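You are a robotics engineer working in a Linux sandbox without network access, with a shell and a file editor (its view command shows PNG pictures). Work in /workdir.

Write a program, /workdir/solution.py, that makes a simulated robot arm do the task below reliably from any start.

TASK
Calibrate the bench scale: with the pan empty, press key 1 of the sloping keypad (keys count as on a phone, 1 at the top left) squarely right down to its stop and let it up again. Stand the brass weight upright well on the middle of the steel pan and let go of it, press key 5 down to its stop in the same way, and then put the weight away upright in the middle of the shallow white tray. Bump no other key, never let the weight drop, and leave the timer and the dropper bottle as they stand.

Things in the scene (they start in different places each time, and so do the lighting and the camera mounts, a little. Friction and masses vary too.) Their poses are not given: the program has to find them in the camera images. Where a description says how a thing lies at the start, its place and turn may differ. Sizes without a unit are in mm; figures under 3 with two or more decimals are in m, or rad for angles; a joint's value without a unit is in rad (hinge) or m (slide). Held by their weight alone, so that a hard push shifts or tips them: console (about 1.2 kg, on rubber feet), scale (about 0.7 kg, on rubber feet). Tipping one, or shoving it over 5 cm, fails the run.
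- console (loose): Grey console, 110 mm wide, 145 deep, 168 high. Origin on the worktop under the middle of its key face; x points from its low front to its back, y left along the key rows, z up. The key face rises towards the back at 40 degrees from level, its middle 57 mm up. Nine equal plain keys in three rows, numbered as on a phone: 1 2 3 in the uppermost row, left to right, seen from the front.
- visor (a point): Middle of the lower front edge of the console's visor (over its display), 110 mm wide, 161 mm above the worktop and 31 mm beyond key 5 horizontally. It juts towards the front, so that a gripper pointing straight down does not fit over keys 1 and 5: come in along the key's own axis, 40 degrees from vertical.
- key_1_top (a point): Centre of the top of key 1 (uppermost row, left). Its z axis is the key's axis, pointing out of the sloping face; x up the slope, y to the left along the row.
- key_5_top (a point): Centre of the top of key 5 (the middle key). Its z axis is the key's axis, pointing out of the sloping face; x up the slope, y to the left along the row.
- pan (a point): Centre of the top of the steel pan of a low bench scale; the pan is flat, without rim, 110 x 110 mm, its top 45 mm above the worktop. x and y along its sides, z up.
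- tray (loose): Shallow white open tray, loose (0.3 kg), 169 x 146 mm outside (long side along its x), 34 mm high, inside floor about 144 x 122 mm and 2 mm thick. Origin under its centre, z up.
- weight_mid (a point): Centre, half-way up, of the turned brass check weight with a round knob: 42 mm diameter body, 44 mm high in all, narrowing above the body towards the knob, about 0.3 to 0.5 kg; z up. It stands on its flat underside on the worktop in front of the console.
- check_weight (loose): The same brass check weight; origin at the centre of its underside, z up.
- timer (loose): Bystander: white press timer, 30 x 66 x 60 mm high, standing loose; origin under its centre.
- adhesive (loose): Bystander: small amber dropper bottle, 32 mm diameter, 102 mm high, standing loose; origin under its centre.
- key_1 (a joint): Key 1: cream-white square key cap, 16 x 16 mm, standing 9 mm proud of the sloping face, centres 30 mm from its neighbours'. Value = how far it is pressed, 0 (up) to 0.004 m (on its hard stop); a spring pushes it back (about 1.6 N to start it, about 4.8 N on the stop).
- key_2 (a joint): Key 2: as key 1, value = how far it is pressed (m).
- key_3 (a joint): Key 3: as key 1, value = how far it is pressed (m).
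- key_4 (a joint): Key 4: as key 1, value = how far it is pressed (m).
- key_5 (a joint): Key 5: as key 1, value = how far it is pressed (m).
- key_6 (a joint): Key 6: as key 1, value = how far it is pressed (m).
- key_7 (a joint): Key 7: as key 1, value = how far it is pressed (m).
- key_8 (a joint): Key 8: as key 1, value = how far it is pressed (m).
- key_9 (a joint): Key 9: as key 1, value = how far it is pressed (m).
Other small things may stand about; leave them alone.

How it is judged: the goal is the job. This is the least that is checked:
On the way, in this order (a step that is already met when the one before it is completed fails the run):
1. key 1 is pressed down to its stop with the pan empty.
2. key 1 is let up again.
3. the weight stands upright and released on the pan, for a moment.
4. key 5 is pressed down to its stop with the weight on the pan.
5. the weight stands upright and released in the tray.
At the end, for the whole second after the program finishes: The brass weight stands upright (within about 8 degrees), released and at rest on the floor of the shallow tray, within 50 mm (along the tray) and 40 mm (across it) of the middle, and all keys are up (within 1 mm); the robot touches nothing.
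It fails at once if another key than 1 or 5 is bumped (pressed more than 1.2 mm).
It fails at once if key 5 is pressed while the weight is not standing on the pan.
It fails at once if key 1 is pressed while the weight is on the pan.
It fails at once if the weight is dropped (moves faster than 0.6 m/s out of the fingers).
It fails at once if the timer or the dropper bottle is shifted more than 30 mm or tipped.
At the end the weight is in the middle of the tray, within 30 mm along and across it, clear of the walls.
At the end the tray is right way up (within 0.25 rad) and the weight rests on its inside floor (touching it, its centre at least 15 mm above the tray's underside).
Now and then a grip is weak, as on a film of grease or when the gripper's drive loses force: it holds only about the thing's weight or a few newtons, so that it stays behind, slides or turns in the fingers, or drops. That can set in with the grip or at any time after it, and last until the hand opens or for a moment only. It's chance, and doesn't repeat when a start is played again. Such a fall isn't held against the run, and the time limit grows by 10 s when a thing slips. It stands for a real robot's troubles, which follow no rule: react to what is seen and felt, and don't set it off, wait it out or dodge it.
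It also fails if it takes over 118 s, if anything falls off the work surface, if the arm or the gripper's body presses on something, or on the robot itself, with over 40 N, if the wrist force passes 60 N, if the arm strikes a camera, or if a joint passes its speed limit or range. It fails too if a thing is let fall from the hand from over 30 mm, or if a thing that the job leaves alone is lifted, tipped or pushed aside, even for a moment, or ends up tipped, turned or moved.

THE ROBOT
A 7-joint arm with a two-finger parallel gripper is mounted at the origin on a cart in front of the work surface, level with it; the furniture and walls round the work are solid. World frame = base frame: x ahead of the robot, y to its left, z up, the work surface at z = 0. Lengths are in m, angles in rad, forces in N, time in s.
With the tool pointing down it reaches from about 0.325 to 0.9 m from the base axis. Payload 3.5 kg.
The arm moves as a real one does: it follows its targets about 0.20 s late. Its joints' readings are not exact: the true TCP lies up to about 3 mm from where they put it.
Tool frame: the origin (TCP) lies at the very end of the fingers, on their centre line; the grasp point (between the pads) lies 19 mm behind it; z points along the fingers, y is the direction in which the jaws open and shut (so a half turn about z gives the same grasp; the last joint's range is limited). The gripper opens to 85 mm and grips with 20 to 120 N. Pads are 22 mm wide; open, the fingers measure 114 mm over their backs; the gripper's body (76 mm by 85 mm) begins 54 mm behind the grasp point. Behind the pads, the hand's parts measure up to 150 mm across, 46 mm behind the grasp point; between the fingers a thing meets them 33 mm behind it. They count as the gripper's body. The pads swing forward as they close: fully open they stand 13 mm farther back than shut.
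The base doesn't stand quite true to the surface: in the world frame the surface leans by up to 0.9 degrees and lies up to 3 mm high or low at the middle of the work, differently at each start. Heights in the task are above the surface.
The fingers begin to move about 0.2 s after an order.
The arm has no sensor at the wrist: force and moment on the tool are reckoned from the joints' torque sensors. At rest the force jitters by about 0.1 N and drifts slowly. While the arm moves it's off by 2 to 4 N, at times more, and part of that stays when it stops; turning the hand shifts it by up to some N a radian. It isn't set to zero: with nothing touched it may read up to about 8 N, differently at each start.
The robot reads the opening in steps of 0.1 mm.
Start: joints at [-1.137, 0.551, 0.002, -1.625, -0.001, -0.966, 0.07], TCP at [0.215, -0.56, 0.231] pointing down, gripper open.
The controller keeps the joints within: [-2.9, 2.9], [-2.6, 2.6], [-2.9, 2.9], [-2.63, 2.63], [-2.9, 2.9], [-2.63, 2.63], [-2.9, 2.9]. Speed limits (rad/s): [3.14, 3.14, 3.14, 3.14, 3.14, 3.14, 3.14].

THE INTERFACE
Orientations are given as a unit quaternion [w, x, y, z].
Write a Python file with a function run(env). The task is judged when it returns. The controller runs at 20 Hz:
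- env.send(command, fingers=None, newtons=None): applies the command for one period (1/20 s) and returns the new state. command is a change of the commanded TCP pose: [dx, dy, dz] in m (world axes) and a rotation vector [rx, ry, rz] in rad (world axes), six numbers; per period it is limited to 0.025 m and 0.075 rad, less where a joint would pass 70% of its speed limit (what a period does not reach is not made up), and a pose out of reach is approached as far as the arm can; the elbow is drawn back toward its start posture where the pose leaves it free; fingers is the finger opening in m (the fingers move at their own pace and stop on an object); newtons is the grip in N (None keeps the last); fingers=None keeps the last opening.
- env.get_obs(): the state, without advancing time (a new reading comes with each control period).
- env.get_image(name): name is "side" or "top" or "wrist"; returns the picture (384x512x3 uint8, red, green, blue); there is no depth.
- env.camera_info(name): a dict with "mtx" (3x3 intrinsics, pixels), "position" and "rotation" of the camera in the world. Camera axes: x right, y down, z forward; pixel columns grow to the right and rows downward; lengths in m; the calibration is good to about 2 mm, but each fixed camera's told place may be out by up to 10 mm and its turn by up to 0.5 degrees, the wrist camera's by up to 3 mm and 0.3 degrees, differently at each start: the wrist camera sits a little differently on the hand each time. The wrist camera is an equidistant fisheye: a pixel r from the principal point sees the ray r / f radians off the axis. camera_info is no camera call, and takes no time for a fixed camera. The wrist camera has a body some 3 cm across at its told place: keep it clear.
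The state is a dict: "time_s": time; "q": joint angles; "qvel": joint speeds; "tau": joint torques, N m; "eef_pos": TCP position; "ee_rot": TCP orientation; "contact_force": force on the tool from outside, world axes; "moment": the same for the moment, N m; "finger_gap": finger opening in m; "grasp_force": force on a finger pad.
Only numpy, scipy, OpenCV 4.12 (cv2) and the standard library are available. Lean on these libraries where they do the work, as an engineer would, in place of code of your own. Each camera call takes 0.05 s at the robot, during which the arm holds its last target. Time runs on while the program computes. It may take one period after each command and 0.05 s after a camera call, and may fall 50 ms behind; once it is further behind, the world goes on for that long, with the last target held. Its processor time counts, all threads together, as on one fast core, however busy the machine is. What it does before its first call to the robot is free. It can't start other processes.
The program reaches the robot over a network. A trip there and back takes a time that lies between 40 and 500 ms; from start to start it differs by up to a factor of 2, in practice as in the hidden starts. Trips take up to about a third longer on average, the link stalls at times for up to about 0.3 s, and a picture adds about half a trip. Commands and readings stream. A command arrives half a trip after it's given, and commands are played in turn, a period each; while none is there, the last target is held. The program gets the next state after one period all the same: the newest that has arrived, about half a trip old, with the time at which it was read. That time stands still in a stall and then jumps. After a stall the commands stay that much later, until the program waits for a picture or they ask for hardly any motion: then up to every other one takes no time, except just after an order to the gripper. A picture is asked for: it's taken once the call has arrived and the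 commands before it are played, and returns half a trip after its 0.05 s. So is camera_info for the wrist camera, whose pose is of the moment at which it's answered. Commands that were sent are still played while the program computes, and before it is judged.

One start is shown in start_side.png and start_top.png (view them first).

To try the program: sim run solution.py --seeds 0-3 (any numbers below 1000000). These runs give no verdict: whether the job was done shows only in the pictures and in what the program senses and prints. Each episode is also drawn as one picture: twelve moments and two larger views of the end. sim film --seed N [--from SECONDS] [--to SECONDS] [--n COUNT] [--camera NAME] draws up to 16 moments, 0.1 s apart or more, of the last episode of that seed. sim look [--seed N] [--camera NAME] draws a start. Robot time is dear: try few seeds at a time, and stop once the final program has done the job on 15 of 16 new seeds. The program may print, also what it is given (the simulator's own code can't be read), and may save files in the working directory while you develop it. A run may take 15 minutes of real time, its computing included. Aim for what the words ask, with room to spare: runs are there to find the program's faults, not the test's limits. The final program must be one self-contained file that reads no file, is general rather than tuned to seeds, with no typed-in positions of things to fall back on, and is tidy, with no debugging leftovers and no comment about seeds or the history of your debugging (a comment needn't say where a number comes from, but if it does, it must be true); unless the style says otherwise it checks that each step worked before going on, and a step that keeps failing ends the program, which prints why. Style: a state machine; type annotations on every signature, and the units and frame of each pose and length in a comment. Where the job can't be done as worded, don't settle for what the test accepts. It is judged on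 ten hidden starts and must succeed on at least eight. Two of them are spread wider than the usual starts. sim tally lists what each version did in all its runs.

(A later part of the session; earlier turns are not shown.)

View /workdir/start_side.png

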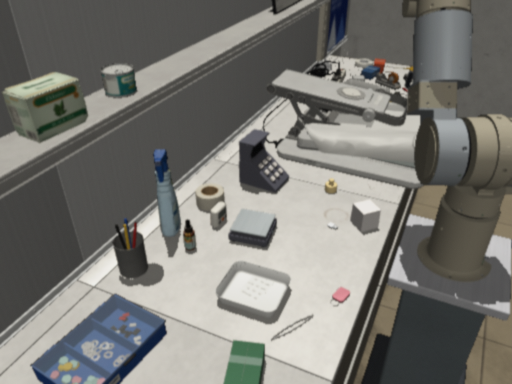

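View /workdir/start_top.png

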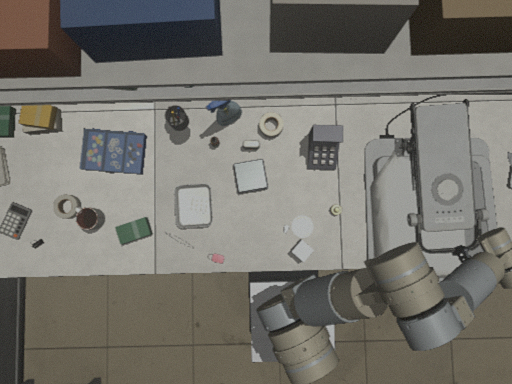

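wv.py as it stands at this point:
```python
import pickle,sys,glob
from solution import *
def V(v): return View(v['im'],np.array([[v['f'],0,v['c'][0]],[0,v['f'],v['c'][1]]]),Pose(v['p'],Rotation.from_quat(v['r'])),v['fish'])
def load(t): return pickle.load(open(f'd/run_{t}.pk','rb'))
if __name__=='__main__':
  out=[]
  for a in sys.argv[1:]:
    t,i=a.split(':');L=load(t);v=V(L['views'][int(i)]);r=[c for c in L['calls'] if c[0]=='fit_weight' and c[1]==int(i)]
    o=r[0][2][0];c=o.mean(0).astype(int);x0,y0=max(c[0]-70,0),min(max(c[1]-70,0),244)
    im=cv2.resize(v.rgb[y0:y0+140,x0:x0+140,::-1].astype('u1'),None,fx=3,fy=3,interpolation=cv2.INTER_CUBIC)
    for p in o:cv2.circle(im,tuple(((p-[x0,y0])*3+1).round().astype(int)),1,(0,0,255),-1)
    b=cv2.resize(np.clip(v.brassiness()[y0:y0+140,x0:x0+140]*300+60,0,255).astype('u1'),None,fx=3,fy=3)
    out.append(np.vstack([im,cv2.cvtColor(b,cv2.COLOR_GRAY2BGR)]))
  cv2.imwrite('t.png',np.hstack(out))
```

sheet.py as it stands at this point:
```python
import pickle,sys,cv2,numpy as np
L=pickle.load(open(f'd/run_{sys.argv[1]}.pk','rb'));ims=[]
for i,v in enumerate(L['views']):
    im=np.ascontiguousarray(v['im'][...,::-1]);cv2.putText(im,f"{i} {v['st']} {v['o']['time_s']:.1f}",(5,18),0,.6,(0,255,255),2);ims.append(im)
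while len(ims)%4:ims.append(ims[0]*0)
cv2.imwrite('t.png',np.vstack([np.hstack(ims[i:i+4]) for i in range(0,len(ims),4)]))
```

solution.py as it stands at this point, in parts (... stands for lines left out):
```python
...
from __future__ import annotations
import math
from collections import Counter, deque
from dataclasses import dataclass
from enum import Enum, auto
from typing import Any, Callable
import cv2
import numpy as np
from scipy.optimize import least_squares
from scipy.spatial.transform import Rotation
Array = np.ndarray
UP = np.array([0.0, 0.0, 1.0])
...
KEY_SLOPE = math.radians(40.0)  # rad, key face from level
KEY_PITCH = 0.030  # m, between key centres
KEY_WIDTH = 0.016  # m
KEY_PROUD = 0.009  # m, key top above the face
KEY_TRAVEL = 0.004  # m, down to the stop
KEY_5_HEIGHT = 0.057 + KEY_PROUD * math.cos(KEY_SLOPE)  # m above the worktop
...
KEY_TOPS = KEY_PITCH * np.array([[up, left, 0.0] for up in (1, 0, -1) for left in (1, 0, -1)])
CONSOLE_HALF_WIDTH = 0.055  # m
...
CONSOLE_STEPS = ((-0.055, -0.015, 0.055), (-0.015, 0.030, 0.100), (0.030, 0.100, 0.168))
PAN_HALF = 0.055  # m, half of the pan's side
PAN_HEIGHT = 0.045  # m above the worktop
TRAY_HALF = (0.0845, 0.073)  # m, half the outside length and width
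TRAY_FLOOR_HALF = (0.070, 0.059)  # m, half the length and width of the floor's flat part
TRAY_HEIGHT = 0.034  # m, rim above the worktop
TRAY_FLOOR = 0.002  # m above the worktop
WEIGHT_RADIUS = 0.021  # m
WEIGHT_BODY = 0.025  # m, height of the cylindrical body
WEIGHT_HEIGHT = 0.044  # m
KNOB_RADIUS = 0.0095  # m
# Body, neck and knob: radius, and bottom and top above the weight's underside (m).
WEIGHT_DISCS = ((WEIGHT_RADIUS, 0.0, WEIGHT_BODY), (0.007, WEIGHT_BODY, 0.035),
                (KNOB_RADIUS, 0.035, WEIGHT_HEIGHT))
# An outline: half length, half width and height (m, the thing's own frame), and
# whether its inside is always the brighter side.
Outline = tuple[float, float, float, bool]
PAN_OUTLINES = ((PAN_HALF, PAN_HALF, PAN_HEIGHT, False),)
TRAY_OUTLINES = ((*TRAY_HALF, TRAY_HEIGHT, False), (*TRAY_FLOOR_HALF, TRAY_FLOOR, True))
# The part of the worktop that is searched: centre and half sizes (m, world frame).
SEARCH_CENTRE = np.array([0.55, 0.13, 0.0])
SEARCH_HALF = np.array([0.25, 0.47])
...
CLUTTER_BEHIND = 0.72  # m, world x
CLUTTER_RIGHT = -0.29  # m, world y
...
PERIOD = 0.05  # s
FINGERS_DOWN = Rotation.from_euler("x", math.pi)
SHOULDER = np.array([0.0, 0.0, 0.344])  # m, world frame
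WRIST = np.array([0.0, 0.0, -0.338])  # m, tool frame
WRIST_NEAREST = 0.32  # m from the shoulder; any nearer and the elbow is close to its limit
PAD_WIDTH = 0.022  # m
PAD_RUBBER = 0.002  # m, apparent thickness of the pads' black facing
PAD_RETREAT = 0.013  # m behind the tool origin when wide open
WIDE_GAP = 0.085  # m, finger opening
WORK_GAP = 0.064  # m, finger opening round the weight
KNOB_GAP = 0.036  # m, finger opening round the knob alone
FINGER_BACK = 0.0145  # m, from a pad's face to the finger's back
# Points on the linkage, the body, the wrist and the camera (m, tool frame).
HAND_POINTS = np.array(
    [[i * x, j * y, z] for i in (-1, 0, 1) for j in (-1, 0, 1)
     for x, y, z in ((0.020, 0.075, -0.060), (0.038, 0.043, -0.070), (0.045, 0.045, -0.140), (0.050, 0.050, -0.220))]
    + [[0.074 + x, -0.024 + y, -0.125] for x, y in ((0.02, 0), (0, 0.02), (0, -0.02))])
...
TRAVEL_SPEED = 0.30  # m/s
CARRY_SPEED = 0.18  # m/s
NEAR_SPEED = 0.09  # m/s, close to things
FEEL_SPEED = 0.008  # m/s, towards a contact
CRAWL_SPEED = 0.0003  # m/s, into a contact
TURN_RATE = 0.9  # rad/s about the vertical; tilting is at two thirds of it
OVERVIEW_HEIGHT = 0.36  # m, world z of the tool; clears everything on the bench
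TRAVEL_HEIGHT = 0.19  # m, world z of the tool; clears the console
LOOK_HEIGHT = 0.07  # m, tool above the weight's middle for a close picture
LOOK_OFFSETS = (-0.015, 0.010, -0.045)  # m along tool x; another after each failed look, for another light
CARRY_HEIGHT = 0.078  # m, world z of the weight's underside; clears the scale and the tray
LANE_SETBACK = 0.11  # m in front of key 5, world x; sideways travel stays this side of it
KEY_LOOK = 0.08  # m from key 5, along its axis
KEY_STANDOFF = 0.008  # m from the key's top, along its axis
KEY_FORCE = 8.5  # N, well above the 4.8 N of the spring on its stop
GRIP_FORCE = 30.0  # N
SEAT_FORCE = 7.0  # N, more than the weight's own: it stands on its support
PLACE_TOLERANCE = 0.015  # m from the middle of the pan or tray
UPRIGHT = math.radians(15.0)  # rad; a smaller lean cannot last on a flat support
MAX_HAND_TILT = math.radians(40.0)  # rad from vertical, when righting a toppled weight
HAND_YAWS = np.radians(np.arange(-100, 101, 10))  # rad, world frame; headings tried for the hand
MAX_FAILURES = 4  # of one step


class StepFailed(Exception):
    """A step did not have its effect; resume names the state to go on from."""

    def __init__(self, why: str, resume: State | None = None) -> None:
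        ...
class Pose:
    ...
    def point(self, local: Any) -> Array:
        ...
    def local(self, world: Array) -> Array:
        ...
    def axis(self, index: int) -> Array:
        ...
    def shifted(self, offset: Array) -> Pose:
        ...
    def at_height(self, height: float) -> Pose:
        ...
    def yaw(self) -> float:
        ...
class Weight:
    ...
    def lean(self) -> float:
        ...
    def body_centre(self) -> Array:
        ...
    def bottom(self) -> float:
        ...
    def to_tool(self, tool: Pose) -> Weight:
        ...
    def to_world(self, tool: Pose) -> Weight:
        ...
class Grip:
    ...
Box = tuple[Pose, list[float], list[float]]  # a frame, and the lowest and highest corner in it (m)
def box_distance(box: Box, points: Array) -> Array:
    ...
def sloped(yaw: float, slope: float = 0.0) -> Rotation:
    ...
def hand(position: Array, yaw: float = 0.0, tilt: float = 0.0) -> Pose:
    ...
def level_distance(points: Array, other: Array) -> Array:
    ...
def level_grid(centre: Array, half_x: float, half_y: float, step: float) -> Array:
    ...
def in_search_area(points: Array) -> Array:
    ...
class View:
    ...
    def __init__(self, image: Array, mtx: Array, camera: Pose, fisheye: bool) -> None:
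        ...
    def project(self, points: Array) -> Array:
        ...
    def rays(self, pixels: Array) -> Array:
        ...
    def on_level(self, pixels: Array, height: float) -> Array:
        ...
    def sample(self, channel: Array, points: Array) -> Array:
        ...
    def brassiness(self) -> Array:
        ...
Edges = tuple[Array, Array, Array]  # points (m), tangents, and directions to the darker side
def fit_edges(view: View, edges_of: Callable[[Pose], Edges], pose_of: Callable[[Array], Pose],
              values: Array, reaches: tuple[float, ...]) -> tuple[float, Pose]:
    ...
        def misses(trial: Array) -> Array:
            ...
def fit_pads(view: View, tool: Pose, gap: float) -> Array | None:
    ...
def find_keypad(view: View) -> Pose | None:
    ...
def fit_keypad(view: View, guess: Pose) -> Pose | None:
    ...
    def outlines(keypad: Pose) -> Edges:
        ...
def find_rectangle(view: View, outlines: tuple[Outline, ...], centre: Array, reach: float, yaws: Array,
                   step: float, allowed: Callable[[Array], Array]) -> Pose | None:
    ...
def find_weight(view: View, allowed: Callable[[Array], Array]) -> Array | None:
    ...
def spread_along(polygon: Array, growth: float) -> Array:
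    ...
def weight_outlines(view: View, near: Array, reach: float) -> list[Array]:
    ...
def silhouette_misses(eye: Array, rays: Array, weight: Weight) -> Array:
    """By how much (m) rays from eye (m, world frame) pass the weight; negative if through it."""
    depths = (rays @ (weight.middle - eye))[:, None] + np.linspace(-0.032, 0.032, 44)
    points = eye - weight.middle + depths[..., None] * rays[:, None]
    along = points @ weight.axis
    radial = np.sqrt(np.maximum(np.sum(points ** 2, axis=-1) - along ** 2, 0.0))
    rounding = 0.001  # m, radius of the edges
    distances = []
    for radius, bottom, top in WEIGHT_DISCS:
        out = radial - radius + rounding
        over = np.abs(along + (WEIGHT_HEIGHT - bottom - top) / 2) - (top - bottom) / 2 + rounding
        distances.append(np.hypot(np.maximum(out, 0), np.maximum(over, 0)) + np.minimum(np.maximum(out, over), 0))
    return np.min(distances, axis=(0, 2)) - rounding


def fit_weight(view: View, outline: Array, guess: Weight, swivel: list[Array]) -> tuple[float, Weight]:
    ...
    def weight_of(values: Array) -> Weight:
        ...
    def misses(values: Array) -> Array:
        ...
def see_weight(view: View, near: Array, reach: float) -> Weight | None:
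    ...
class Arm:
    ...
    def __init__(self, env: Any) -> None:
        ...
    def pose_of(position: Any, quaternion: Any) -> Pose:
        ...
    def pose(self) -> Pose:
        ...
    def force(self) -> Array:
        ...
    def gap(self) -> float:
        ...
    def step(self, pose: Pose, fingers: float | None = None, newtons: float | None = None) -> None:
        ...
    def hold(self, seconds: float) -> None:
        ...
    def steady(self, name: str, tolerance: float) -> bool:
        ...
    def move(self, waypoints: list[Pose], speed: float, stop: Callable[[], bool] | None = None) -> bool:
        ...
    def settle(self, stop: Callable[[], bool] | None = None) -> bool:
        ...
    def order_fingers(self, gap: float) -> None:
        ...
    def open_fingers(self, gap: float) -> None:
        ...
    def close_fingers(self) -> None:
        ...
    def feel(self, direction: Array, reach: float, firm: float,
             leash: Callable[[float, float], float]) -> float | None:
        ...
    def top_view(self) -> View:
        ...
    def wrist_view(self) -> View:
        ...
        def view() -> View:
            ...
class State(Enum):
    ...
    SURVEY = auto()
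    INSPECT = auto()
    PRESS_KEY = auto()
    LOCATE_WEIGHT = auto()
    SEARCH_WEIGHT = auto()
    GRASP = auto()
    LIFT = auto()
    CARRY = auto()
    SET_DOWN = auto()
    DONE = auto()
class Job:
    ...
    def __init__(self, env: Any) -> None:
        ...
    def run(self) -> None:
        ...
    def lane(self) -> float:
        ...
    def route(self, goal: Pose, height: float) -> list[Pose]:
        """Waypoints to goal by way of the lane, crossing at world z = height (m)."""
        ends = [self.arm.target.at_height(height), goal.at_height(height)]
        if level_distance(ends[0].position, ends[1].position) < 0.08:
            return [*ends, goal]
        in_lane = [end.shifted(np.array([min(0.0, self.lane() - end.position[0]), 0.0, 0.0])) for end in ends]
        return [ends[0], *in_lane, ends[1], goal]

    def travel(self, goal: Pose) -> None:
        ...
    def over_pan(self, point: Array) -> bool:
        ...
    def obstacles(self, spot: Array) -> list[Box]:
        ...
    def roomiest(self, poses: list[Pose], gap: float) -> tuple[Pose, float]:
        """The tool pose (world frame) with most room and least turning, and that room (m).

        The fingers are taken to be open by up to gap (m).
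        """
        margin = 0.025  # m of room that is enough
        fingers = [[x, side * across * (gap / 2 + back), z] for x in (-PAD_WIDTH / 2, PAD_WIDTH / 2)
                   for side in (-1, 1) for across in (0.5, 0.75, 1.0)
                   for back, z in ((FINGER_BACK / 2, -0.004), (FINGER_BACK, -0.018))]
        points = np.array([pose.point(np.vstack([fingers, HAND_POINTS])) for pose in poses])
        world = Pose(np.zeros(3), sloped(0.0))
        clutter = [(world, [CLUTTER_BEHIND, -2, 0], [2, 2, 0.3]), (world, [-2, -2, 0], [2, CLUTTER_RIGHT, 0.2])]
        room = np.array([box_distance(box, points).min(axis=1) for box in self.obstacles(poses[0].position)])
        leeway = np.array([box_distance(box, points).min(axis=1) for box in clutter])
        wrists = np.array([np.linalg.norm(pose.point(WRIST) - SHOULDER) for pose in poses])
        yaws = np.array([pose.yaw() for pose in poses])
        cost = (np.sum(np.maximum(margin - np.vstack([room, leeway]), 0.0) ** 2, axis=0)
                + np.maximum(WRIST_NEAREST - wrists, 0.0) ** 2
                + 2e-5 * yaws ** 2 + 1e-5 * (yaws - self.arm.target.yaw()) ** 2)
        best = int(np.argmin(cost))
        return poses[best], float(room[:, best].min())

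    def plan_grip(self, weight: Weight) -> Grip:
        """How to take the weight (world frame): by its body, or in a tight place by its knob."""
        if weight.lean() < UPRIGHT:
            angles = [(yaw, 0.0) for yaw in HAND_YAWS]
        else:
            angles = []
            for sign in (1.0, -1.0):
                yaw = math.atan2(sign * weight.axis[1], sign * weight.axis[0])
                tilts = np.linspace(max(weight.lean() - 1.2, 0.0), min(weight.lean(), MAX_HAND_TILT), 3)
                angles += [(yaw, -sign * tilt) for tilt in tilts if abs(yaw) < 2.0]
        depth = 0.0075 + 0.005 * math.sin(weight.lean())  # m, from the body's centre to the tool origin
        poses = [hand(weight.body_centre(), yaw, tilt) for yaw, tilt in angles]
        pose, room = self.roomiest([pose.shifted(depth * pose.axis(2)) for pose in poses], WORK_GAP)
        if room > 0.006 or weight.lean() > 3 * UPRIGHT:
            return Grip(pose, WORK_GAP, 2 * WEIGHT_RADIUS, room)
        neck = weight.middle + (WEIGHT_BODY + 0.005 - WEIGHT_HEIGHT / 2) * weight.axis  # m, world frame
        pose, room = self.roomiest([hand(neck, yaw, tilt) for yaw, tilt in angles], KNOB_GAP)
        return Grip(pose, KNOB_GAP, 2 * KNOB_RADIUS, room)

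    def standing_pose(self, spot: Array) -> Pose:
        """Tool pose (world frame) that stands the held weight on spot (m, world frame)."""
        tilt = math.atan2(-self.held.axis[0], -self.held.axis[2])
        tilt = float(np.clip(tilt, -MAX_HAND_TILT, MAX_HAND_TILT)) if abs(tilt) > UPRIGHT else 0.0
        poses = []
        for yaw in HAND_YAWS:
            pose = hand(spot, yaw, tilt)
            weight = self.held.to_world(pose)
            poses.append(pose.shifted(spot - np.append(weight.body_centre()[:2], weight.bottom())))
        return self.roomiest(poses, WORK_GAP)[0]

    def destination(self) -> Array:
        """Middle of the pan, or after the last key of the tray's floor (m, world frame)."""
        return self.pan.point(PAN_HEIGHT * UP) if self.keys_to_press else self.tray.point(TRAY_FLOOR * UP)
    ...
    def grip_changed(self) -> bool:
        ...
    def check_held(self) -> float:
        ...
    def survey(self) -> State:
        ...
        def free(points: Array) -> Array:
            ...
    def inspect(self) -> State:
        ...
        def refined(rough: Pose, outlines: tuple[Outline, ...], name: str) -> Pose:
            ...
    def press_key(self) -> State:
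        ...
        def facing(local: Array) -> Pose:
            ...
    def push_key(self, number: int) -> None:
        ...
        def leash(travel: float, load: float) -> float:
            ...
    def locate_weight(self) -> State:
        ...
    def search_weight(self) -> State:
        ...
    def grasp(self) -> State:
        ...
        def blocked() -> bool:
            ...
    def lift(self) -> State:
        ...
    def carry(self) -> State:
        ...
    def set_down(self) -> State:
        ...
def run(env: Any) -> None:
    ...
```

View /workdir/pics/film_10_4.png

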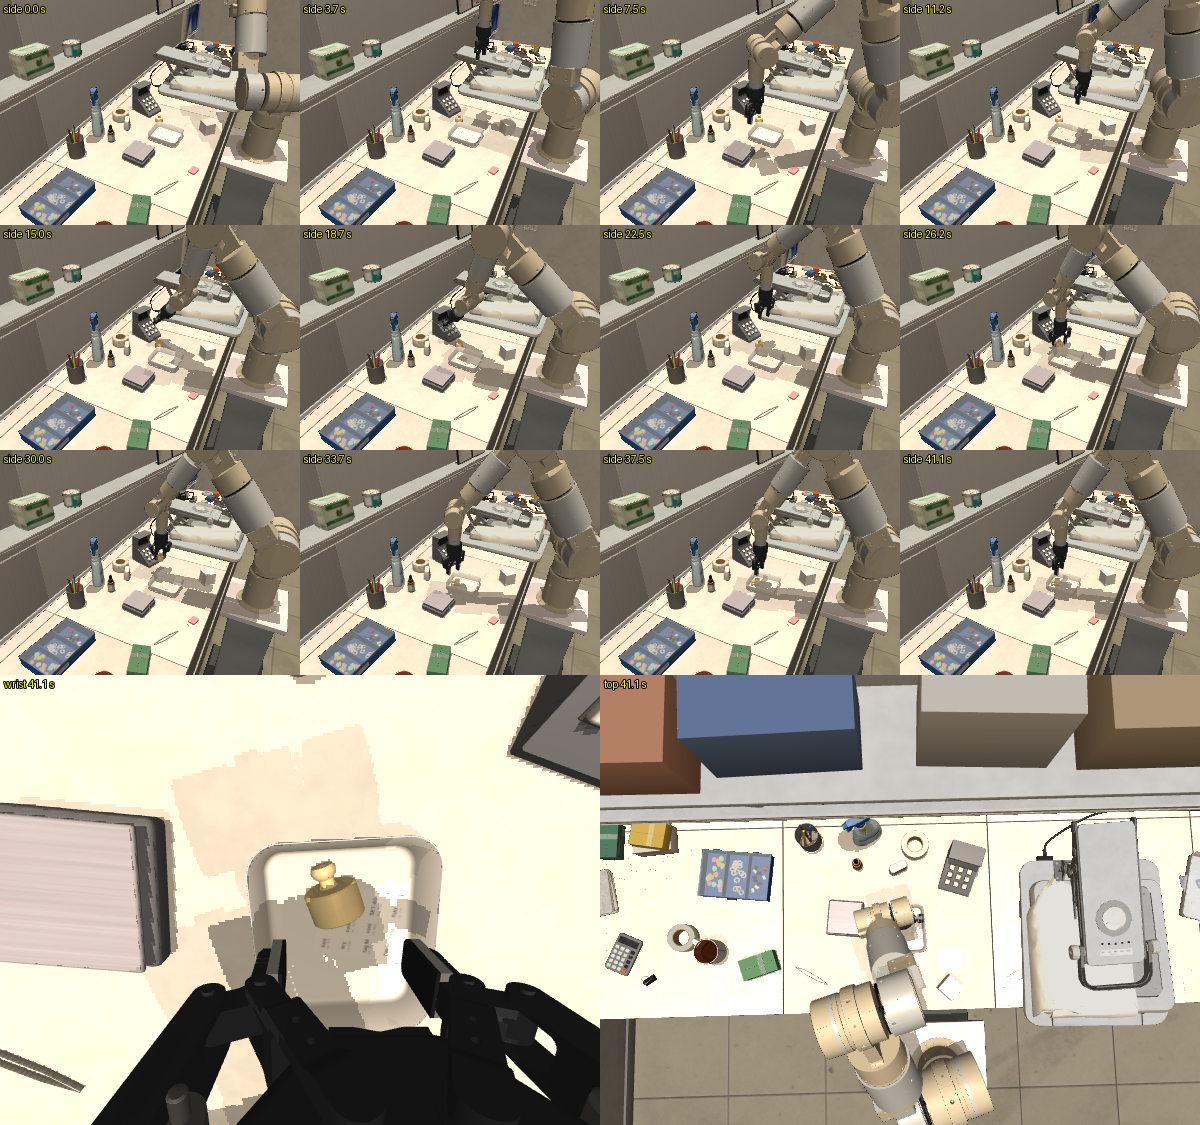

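```bash
cd /workdir; python3 - <<'E'
s=open('solution.py').read()
def rep(a,b):
    global s
    assert s.count(a)==1,a
    s=s.replace(a,b)
a=s.index('    def plan_grip');b=s.index('    def standing_pose')
s=s[:a]+'''    def plan_grip(self, weight: Weight) -> Grip:
        """The first way of taking the weight (world frame) for which there is room, else the roomiest.

        A standing weight is taken by its body, or in a tight place by its knob. A toppled one is
        taken across its body, with the hand leaning towards the knob as far as there is room.
        """
        lean = weight.lean()
        if lean < UPRIGHT:
            choices = [[(yaw, 0.0) for yaw in HAND_YAWS]]
        else:
            headings = [(math.atan2(sign * weight.axis[1], sign * weight.axis[0]), sign) for sign in (1.0, -1.0)]
            choices = [[(yaw, -sign * tilt) for yaw, sign in headings if abs(yaw) < 2.0]
                       for tilt in np.linspace(min(lean, MAX_PICK_TILT), 0.0, 3)]
        depth = 0.0075 + 0.005 * math.sin(lean)  # m, from the body's centre to the tool origin
        ways = [(angles, weight.body_centre(), depth, gap, 2 * WEIGHT_RADIUS)
                for angles in choices for gap in (WORK_GAP, TIGHT_GAP)]
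        if lean < 3 * UPRIGHT:
            ways.append((choices[0], weight.middle + WEIGHT_HEIGHT / 2 * weight.axis, 0.014, KNOB_GAP, 2 * KNOB_RADIUS))
        grips = []
        for angles, centre, beyond, gap, width in ways:
            poses = [hand(centre, yaw, tilt) for yaw, tilt in angles]
            pose, room = self.roomiest([pose.shifted(beyond * pose.axis(2)) for pose in poses], gap)
            grips.append(Grip(pose, gap, width, room))
            if room > 0.006:
                break
        return max(grips, key=lambda grip: grip.room)

'''+s[b:]
rep("KNOB_GAP = ","TIGHT_GAP = 0.052  # m, the same where there is little room\nKNOB_GAP = ")
rep("MAX_HAND_TILT = math.radians(40.0)  # rad from vertical, when righting a toppled weight\n","MAX_PICK_TILT = math.radians(40.0)  # rad from vertical, when taking a toppled weight\nMAX_PLACE_TILT = math.radians(55.0)  # rad from vertical, when standing it up again\n")
rep("-MAX_HAND_TILT, MAX_HAND_TILT","-MAX_PLACE_TILT, MAX_PLACE_TILT")
rep("""        room = np.array([box_distance(box, points).min(axis=1) for box in self.obstacles(poses[0].position)])
""","""        boxes = self.obstacles(poses[0].position)
        if poses[0].axis(2)[2] > -math.cos(UPRIGHT):  # a leaning hand could reach the bystanders
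            boxes.append((world, [max(poses[0].position[0] + 0.06, self.lane() + 0.08), -2, 0], [2, 2, BOTTLE_HEIGHT]))
        room = np.array([box_distance(box, points).min(axis=1) for box in boxes])
""")
rep("WEIGHT_RADIUS = ","BOTTLE_HEIGHT = 0.102  # m, the taller of the two bystanders\nWEIGHT_RADIUS = ")
rep('''        """Waypoints to goal by way of the lane, crossing at world z = height (m)."""
        ends = [self.arm.target.at_height(height), goal.at_height(height)]
''','''        """Waypoints to goal by way of the lane, crossing fingers down at world z = height (m)."""
        ends = [hand(pose.position, pose.yaw()).at_height(height) for pose in (self.arm.target, goal)]
''')
open('solution.py','w').write(s)
E
cat solution.py wrap.py fA.py > dev.py; sim run dev.py --seeds 4 | sed -n '1,2p;26,$p'
```

```text
seed 4: ran (48.63 s, 1.96 s of it while the program computed)
  peaks (forces smoothed over 0.04 s; joint_speed as a share of its limit): {'wrist_N': 14.5, 'joint_speed': 0.36}
    29.2 CARRY gap 40.7 gf 31.3 yaw -40 W[  0.5   0.3 -18. ] ax[ 0.04  0.   -1.  ]
           room 93 gap 64 yaw -10 tilt 0
        INJECT [0.51   0.0434 0.0828]
    32.0 s, CARRY: the weight has slipped out of the fingers.
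    32.0 LOCATE_WEIGHT gap 0.0 gf 0.0 yaw -23 
           room 4 gap 64 yaw 0 tilt 0
           room 4 gap 52 yaw 0 tilt 0
           room 5 gap 36 yaw 0 tilt 0
           fit_weight 0.4000 W[521.7 112.6  29.1] ax[0. 0. 1.]
           fit_weight 0.4667 W[522.7 113.2  31.7] ax[0. 0. 1.]
           fit_weight 0.4000 W[522.  112.7  30.2] ax[0. 0. 1.]
           fit_weight 0.4833 W[523.  113.3  33.2] ax[0. 0. 1.]
           fit_weight 0.2500 W[533.4 110.9  35.4] ax[ 0.94 -0.1   0.34]
           fit_weight 0.6667 W[527.  118.   23.9] ax[0.71 0.7  0.09]
           fit_weight 0.3333 W[521.7 121.7  39.6] ax[-0.33  0.82  0.47]
           fit_weight 0.4500 W[512.7 112.7  11.1] ax[-0.83  0.05 -0.55]
           fit_weight 0.2500 W[523.7 106.8  40.1] ax[-0.05 -0.9   0.43]
           fit_weight 0.4000 W[531.7 105.7  46.4] ax[ 0.4  -0.89  0.23]
           fit_weight 0.2167 W[534.6 113.2  35.9] ax[0.94 0.04 0.34]
           fit_weight 0.6000 W[525.6 116.8  18.3] ax[0.68 0.64 0.36]
           fit_weight 0.5000 W[523.2 120.2  47.5] ax[-0.75  0.62  0.23]
           fit_weight 0.4167 W[516.1 113.3  13.6] ax[-0.47  0.06 -0.88]
           fit_weight 0.4167 W[521.5 111.4  32.5] ax[-0.14 -0.24  0.96]
           fit_weight 0.3500 W[521.9 111.2  33.5] ax[-0.11 -0.24  0.96]
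    34.4 s, LOCATE_WEIGHT: the weight is not where it was expected.
    34.4 SEARCH_WEIGHT gap 64.0 gf 0.0 yaw 0 
           find_weight [0.523 0.112 0.022]
    37.7 LOCATE_WEIGHT gap 64.0 gf 0.0 yaw 0 
           room -2 gap 64 yaw -90 tilt 0
           room -5 gap 52 yaw -90 tilt 0
           room -0 gap 36 yaw 50 tilt -0
           fit_weight 0.2833 W[523.2 112.7  26.7] ax[0. 0. 1.]
           fit_weight 0.3833 W[523.5 113.7  29.2] ax[0. 0. 1.]
           fit_weight 0.3000 W[522.8 112.3  28.9] ax[0. 0. 1.]
           fit_weight 0.4167 W[523.5 113.3  29.6] ax[0. 0. 1.]
           fit_weight 0.3333 W[535.9 119.2  44.9] ax[ 0.94 -0.21  0.27]
           fit_weight 0.8000 W[526.3 116.6  19.3] ax[ 0.6   0.76 -0.25]
           fit_weight 0.2833 W[521.2 125.4  35. ] ax[-0.46  0.82  0.34]
           fit_weight 0.4000 W[513.2 104.1  -0.1] ax[-0.86 -0.2  -0.46]
           fit_weight 0.4167 W[517.5 106.4  28.7] ax[-0.43 -0.45  0.78]
           fit_weight 0.3000 W[532.5 115.7  48.1] ax[ 0.5  -0.83  0.25]
    41.4 GRASP gap 64.0 gf 0.0 yaw 50 
           room -18 gap 64 yaw 52 tilt -40
           room -18 gap 52 yaw 52 tilt -40
           room -11 gap 64 yaw 52 tilt -20
           room -11 gap 52 yaw 52 tilt -20
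           room -5 gap 64 yaw 52 tilt 0
           room -5 gap 52 yaw 52 tilt 0
    41.4 s, GRASP: there is no room for the fingers round the weight.
    41.4 LOCATE_WEIGHT gap 64.0 gf 0.0 yaw 50 
           room 1 gap 64 yaw 90 tilt 0
           room -2 gap 52 yaw 90 tilt 0
           room -3 gap 36 yaw 70 tilt 0
           fit_weight 0.3000 W[525.1 106.2  17.7] ax[0. 0. 1.]
           fit_weight 0.3667 W[523.3 113.4  29.4] ax[0. 0. 1.]
           fit_weight 0.3333 W[524.6 107.4  21.8] ax[0. 0. 1.]
           fit_weight 0.3667 W[522.7 115.7  32.8] ax[0. 0. 1.]
           fit_weight 0.3667 W[530.  120.6  45.6] ax[ 0.84 -0.07  0.54]
           fit_weight 0.7500 W[527.1 118.6  22.2] ax[0.49 0.87 0.  ]
           fit_weight 0.4667 W[521.4 111.7  17.3] ax[-0.36  0.62  0.7 ]
           fit_weight 0.3167 W[516.4 108.2  17. ] ax[-0.95  0.01  0.3 ]
           fit_weight 0.3667 W[524.7 112.3  19.8] ax[-0.48 -0.78  0.41]
           fit_weight 0.4000 W[523.9 118.2  56.3] ax[ 0.38 -0.78  0.49]
    43.9 GRASP gap 64.0 gf 0.0 yaw 90 
           room -20 gap 64 yaw 61 tilt -40
           room -20 gap 52 yaw 61 tilt -40
           room -15 gap 64 yaw 61 tilt -20
           room -15 gap 52 yaw 61 tilt -20
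           room -6 gap 64 yaw 61 tilt -0
           room -6 gap 52 yaw 61 tilt -0
    43.9 s, GRASP: there is no room for the fingers round the weight.
    43.9 LOCATE_WEIGHT gap 64.0 gf 0.0 yaw 90 
           room 2 gap 64 yaw 90 tilt 0
           room -1 gap 52 yaw 90 tilt 0
           room 0 gap 36 yaw 70 tilt 0
           fit_weight 0.3333 W[525.6 106.   17.4] ax[0. 0. 1.]
           fit_weight 0.3667 W[523.4 114.8  30.8] ax[0. 0. 1.]
           fit_weight 0.3667 W[525.3 107.   19.3] ax[0. 0. 1.]
           fit_weight 0.3833 W[523.2 115.8  32.4] ax[0. 0. 1.]
           fit_weight 0.3333 W[532.9 121.6  36.9] ax[0.64 0.47 0.6 ]
           fit_weight 0.6167 W[527.7 116.5  17.9] ax[0.46 0.89 0.09]
           fit_weight 0.4500 W[522.8 114.   24.5] ax[-0.23  0.53  0.82]
           fit_weight 0.4000 W[520.6 110.8  20.9] ax[-0.72  0.09  0.69]
           fit_weight 0.5667 W[517.4 104.5  27.2] ax[-0.54 -0.52  0.66]
           fit_weight 0.3833 W[525.4 116.8  52. ] ax[ 0.41 -0.76  0.51]
           fit_weight 0.3833 W[530.1 122.6  48.1] ax[ 0.87 -0.06  0.49]
           fit_weight 0.7667 W[527.5 119.   22.1] ax[0.49 0.87 0.02]
           fit_weight 0.4333 W[521.4 112.3  17.6] ax[-0.37  0.64  0.67]
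           fit_weight 0.4167 W[512.5 126.2  52.4] ax[-1.    0.05 -0.  ]
           fit_weight 0.6833 W[516.8 103.9  27.9] ax[-0.55 -0.6   0.59]
           fit_weight 0.3667 W[525.6 117.1  53.4] ax[ 0.38 -0.72  0.58]
    45.4 GRASP gap 64.0 gf 0.0 yaw 90 
           room -21 gap 64 yaw 60 tilt -40
           room -21 gap 52 yaw 60 tilt -40
           room -15 gap 64 yaw 60 tilt -20
           room -15 gap 52 yaw 60 tilt -20
           room -6 gap 64 yaw 60 tilt 0
           room -7 gap 52 yaw 60 tilt 0
    45.4 s, GRASP: there is no room for the fingers round the weight.
    45.4 LOCATE_WEIGHT gap 64.0 gf 0.0 yaw 90 
           room 2 gap 64 yaw 90 tilt 0
           room -1 gap 52 yaw 90 tilt 0
           room 0 gap 36 yaw 70 tilt 0
           fit_weight 0.3167 W[525.  106.5  18.9] ax[0. 0. 1.]
           fit_weight 0.3500 W[522.6 115.2  32.1] ax[0. 0. 1.]
           fit_weight 0.3333 W[525.3 106.3  17.6] ax[0. 0. 1.]
           fit_weight 0.2333 W[523.9 115.3  34.1] ax[0. 0. 1.]
           fit_weight 0.4333 W[531.4 116.3  38. ] ax[ 0.8  -0.1   0.59]
           fit_weight 0.7500 W[527.2 118.4  21.5] ax[0.48 0.88 0.  ]
           fit_weight 0.4667 W[520.7 110.6  14.7] ax[-0.41  0.61  0.67]
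           fit_weight 0.3500 W[512.  125.6  52.7] ax[-1.    0.04  0.01]
           fit_weight 0.4500 W[518.5 108.5  31. ] ax[-0.46 -0.28  0.85]
           fit_weight 0.3500 W[524.6 117.2  54.7] ax[ 0.38 -0.76  0.53]
    46.6 GRASP gap 64.0 gf 0.0 yaw 90 
           room -20 gap 64 yaw 61 tilt -40
           room -20 gap 52 yaw 61 tilt -40
           room -15 gap 64 yaw 61 tilt -20
           room -15 gap 52 yaw 61 tilt -20
           room -6 gap 64 yaw 61 tilt -0
           room -7 gap 52 yaw 61 tilt -0
    46.6 s, GRASP: there is no room for the fingers round the weight.
    Giving up: GRASP failed 4 times.
       peak 14.4
seed 4 drawn, picture: /workdir/pics/film_11_4.png
1 run
```

```bash
cd /workdir; python3 wv.py 380849:7 380849:9 380849:10; cp t.png t1.png; python3 sheet.py 380849
```

View /workdir/t1.png

View /workdir/t.png

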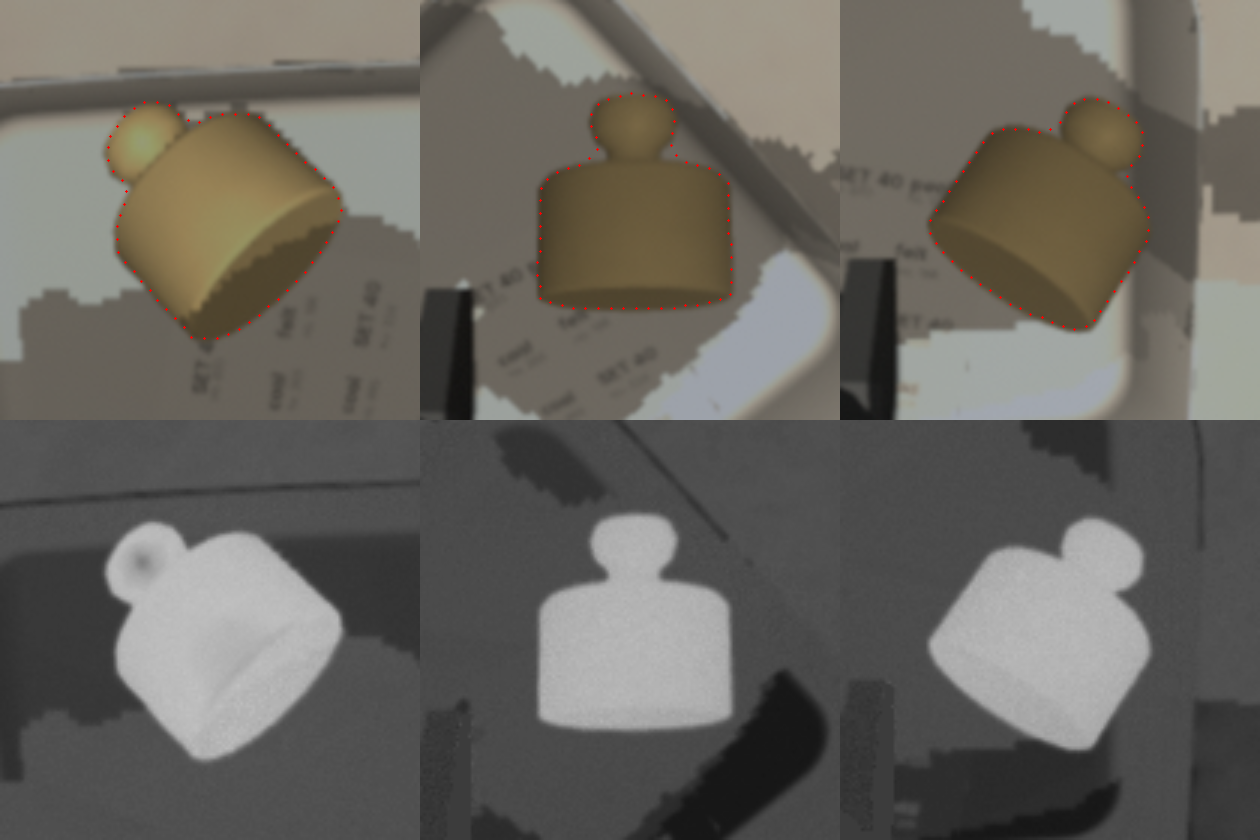

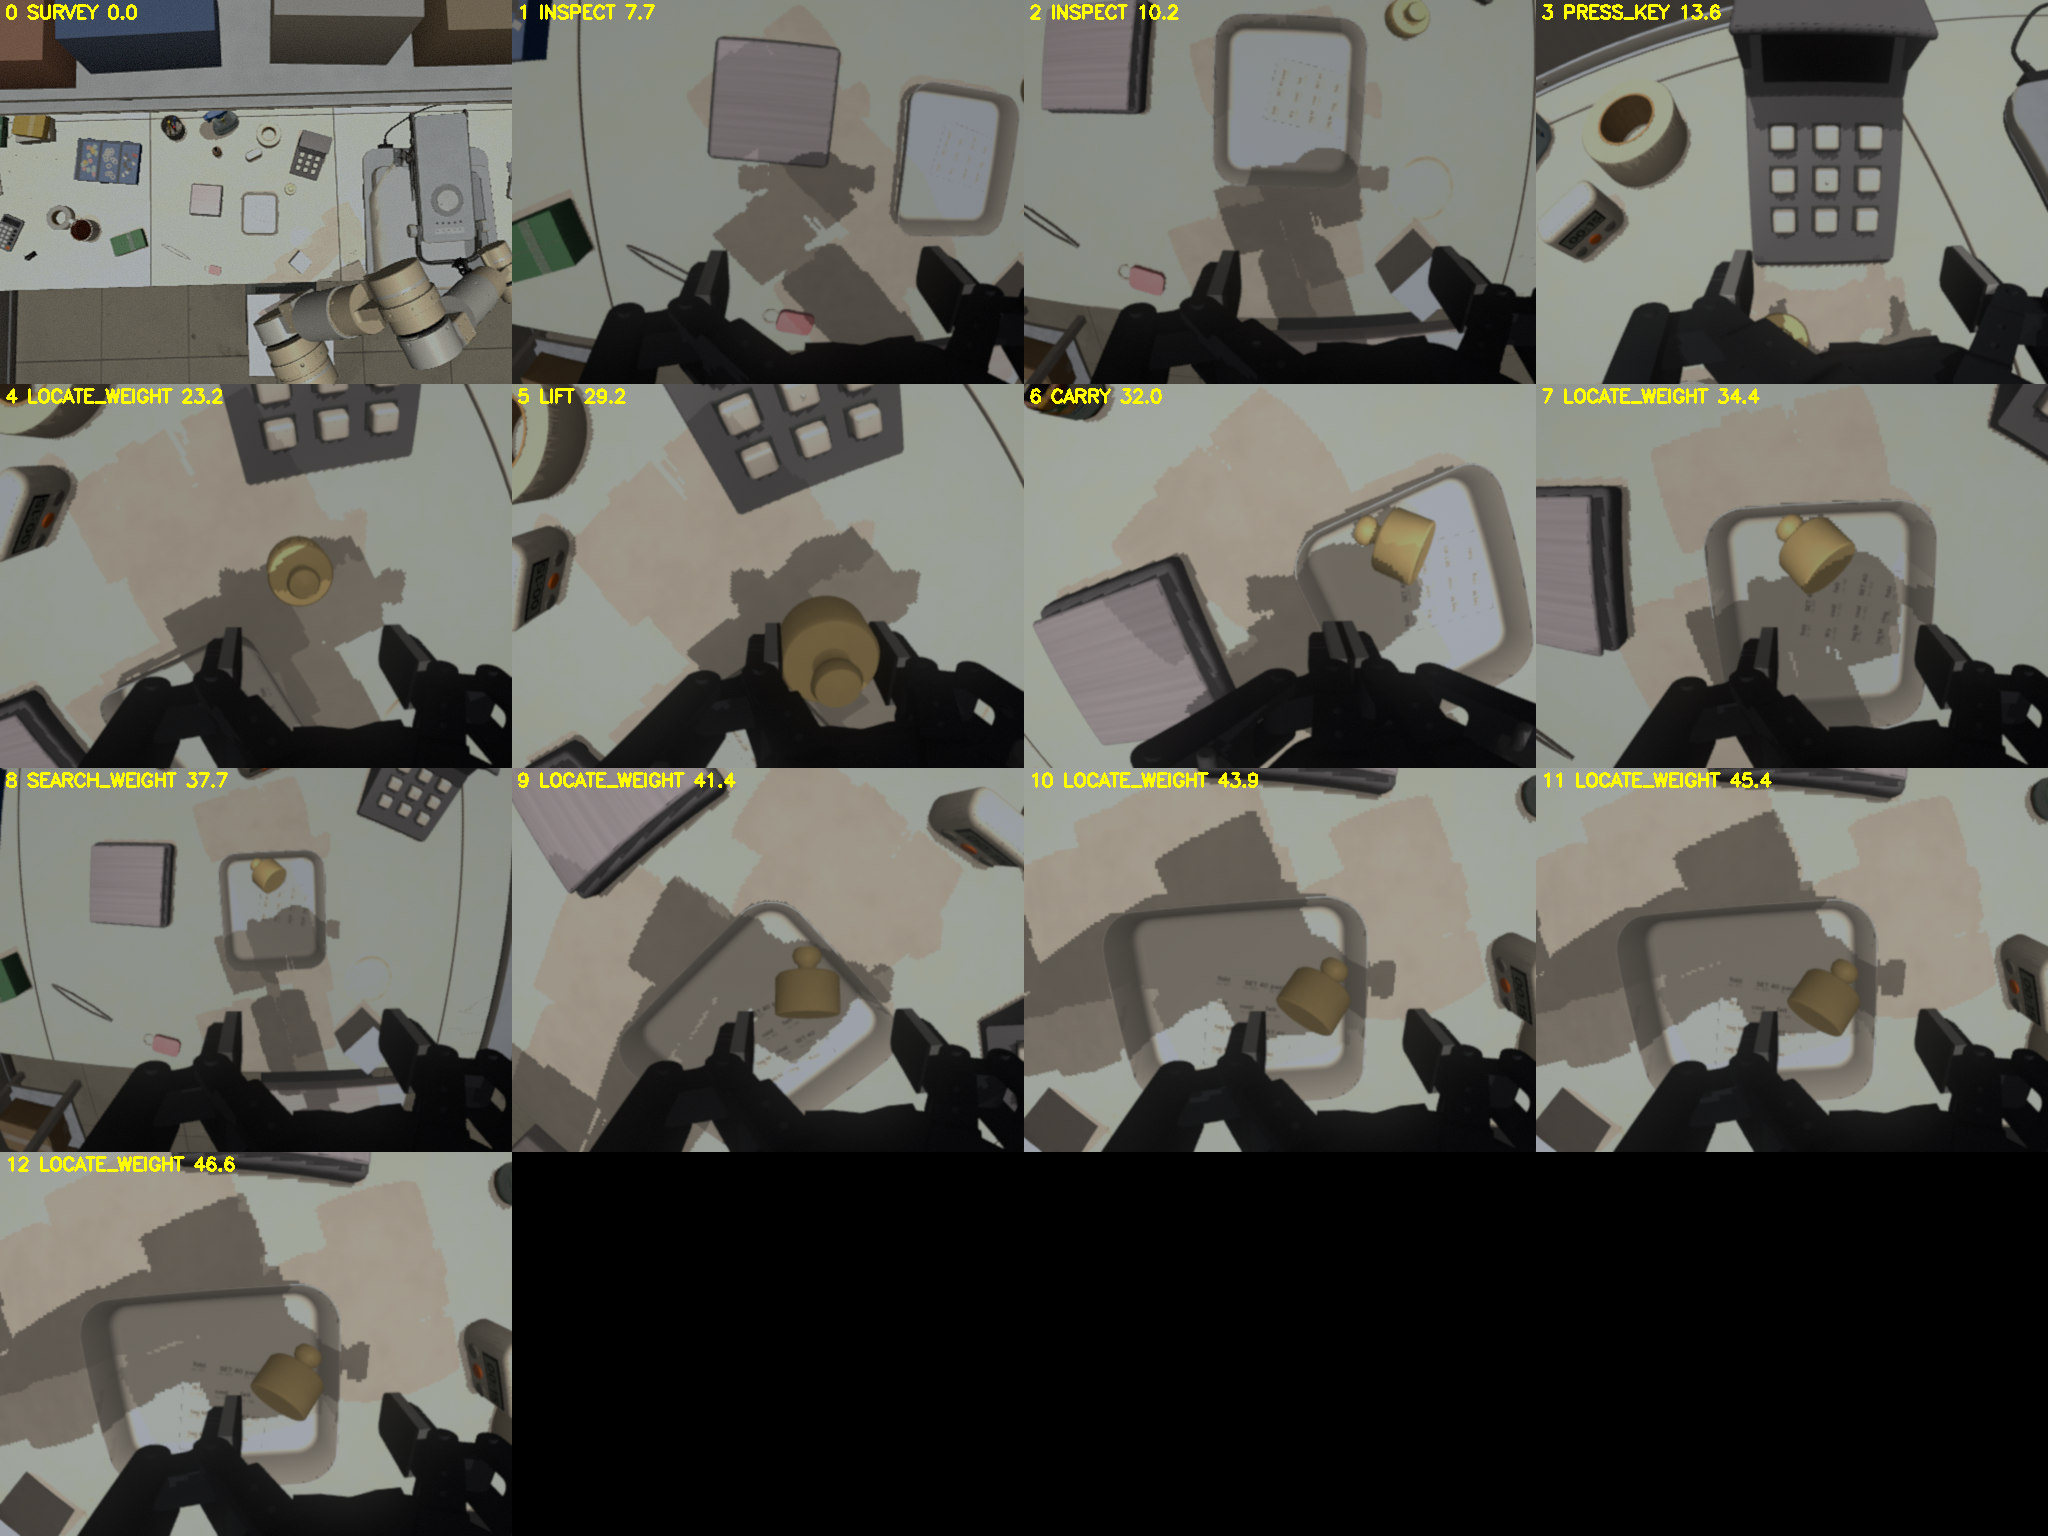

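```bash
cd /workdir; python3 - <<'E'
s=open('solution.py').read()
def rep(a,b):
    global s
    assert s.count(a)==1,a
    s=s.replace(a,b)
a=s.index('# Body, neck and knob');b=s.index('# An outline:')
s=s[:a]+'''# Body, shoulder, neck and knob: radius, bottom, top and rounding of the edges (m, from the underside).
WEIGHT_DISCS = ((WEIGHT_RADIUS, 0.0, 0.020, 0.001), (WEIGHT_RADIUS, 0.010, WEIGHT_BODY, 0.004),
                (0.006, 0.020, 0.036, 0.001), (KNOB_RADIUS, 0.031, WEIGHT_HEIGHT, 0.006))
'''+s[b:]
rep("    rounding = 0.001  # m, radius of the edges\n","")
rep("for radius, bottom, top in WEIGHT_DISCS","for radius, bottom, top, rounding in WEIGHT_DISCS")
rep("""        distances.append(np.hypot(np.maximum(out, 0), np.maximum(over, 0)) + np.minimum(np.maximum(out, over), 0))
    return np.min(distances, axis=(0, 2)) - rounding""","""        outside = np.hypot(np.maximum(out, 0), np.maximum(over, 0))
        distances.append(outside + np.minimum(np.maximum(out, over), 0) - rounding)
    return np.min(distances, axis=(0, 2))""")
open('solution.py','w').write(s)
E
cat > t4.py <<'E'
from wv import *
import solution
L=load('380849');obs=[]
for i,ax in((9,[.6,.8,0]),(10,[.49,.87,0]),(7,[.7,.7,0]),(5,[0,0,1.])):
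    v=V(L['views'][i]);near=np.array([.527,.118,.022]) if i!=5 else np.array([.5486,-.0176,.101]);o=weight_outlines(v,near,.06)[0];obs.append((v,o,near,np.array(ax)/np.linalg.norm(ax)))
def res(x):
    solution.WEIGHT_DISCS=((.021,0,.02,.001),(.021,.01,x[0],x[1]),(x[2],.02,.036,.001),(x[3],x[4],.044,x[5]));r=[]
    for k,(v,o,n,a) in enumerate(obs):
        y=x[6+6*k:12+6*k];r.append(silhouette_misses(v.camera.position,v.rays(o),Weight(n+y[:3],Rotation.from_rotvec(y[3:]*20).apply(a)))*1e3);r.append(y[3:]*10)
    return np.concatenate(r)
f=least_squares(res,np.r_[.027,.004,.006,.0095,.031,.006,np.zeros(24)],loss='cauchy',f_scale=.5,x_scale=.001);print(f.x[:6].round(4),np.mean(abs(f.fun)<.9),f.x[6:].reshape(4,6).round(4))
E
python3 t4.py
```

```text
[0.0307 0.0103 0.0007 0.009  0.0298 0.006 ] 0.9523809523809523 [[-0.0009 -0.0016 -0.0017 -0.0124  0.0091 -0.0015]
 [-0.0003 -0.001  -0.0007 -0.0051  0.0029 -0.0023]
 [-0.0005 -0.0007  0.0006  0.0009 -0.0009 -0.0009]
 [-0.0009  0.0004  0.0012 -0.0002 -0.003   0.    ]]
```

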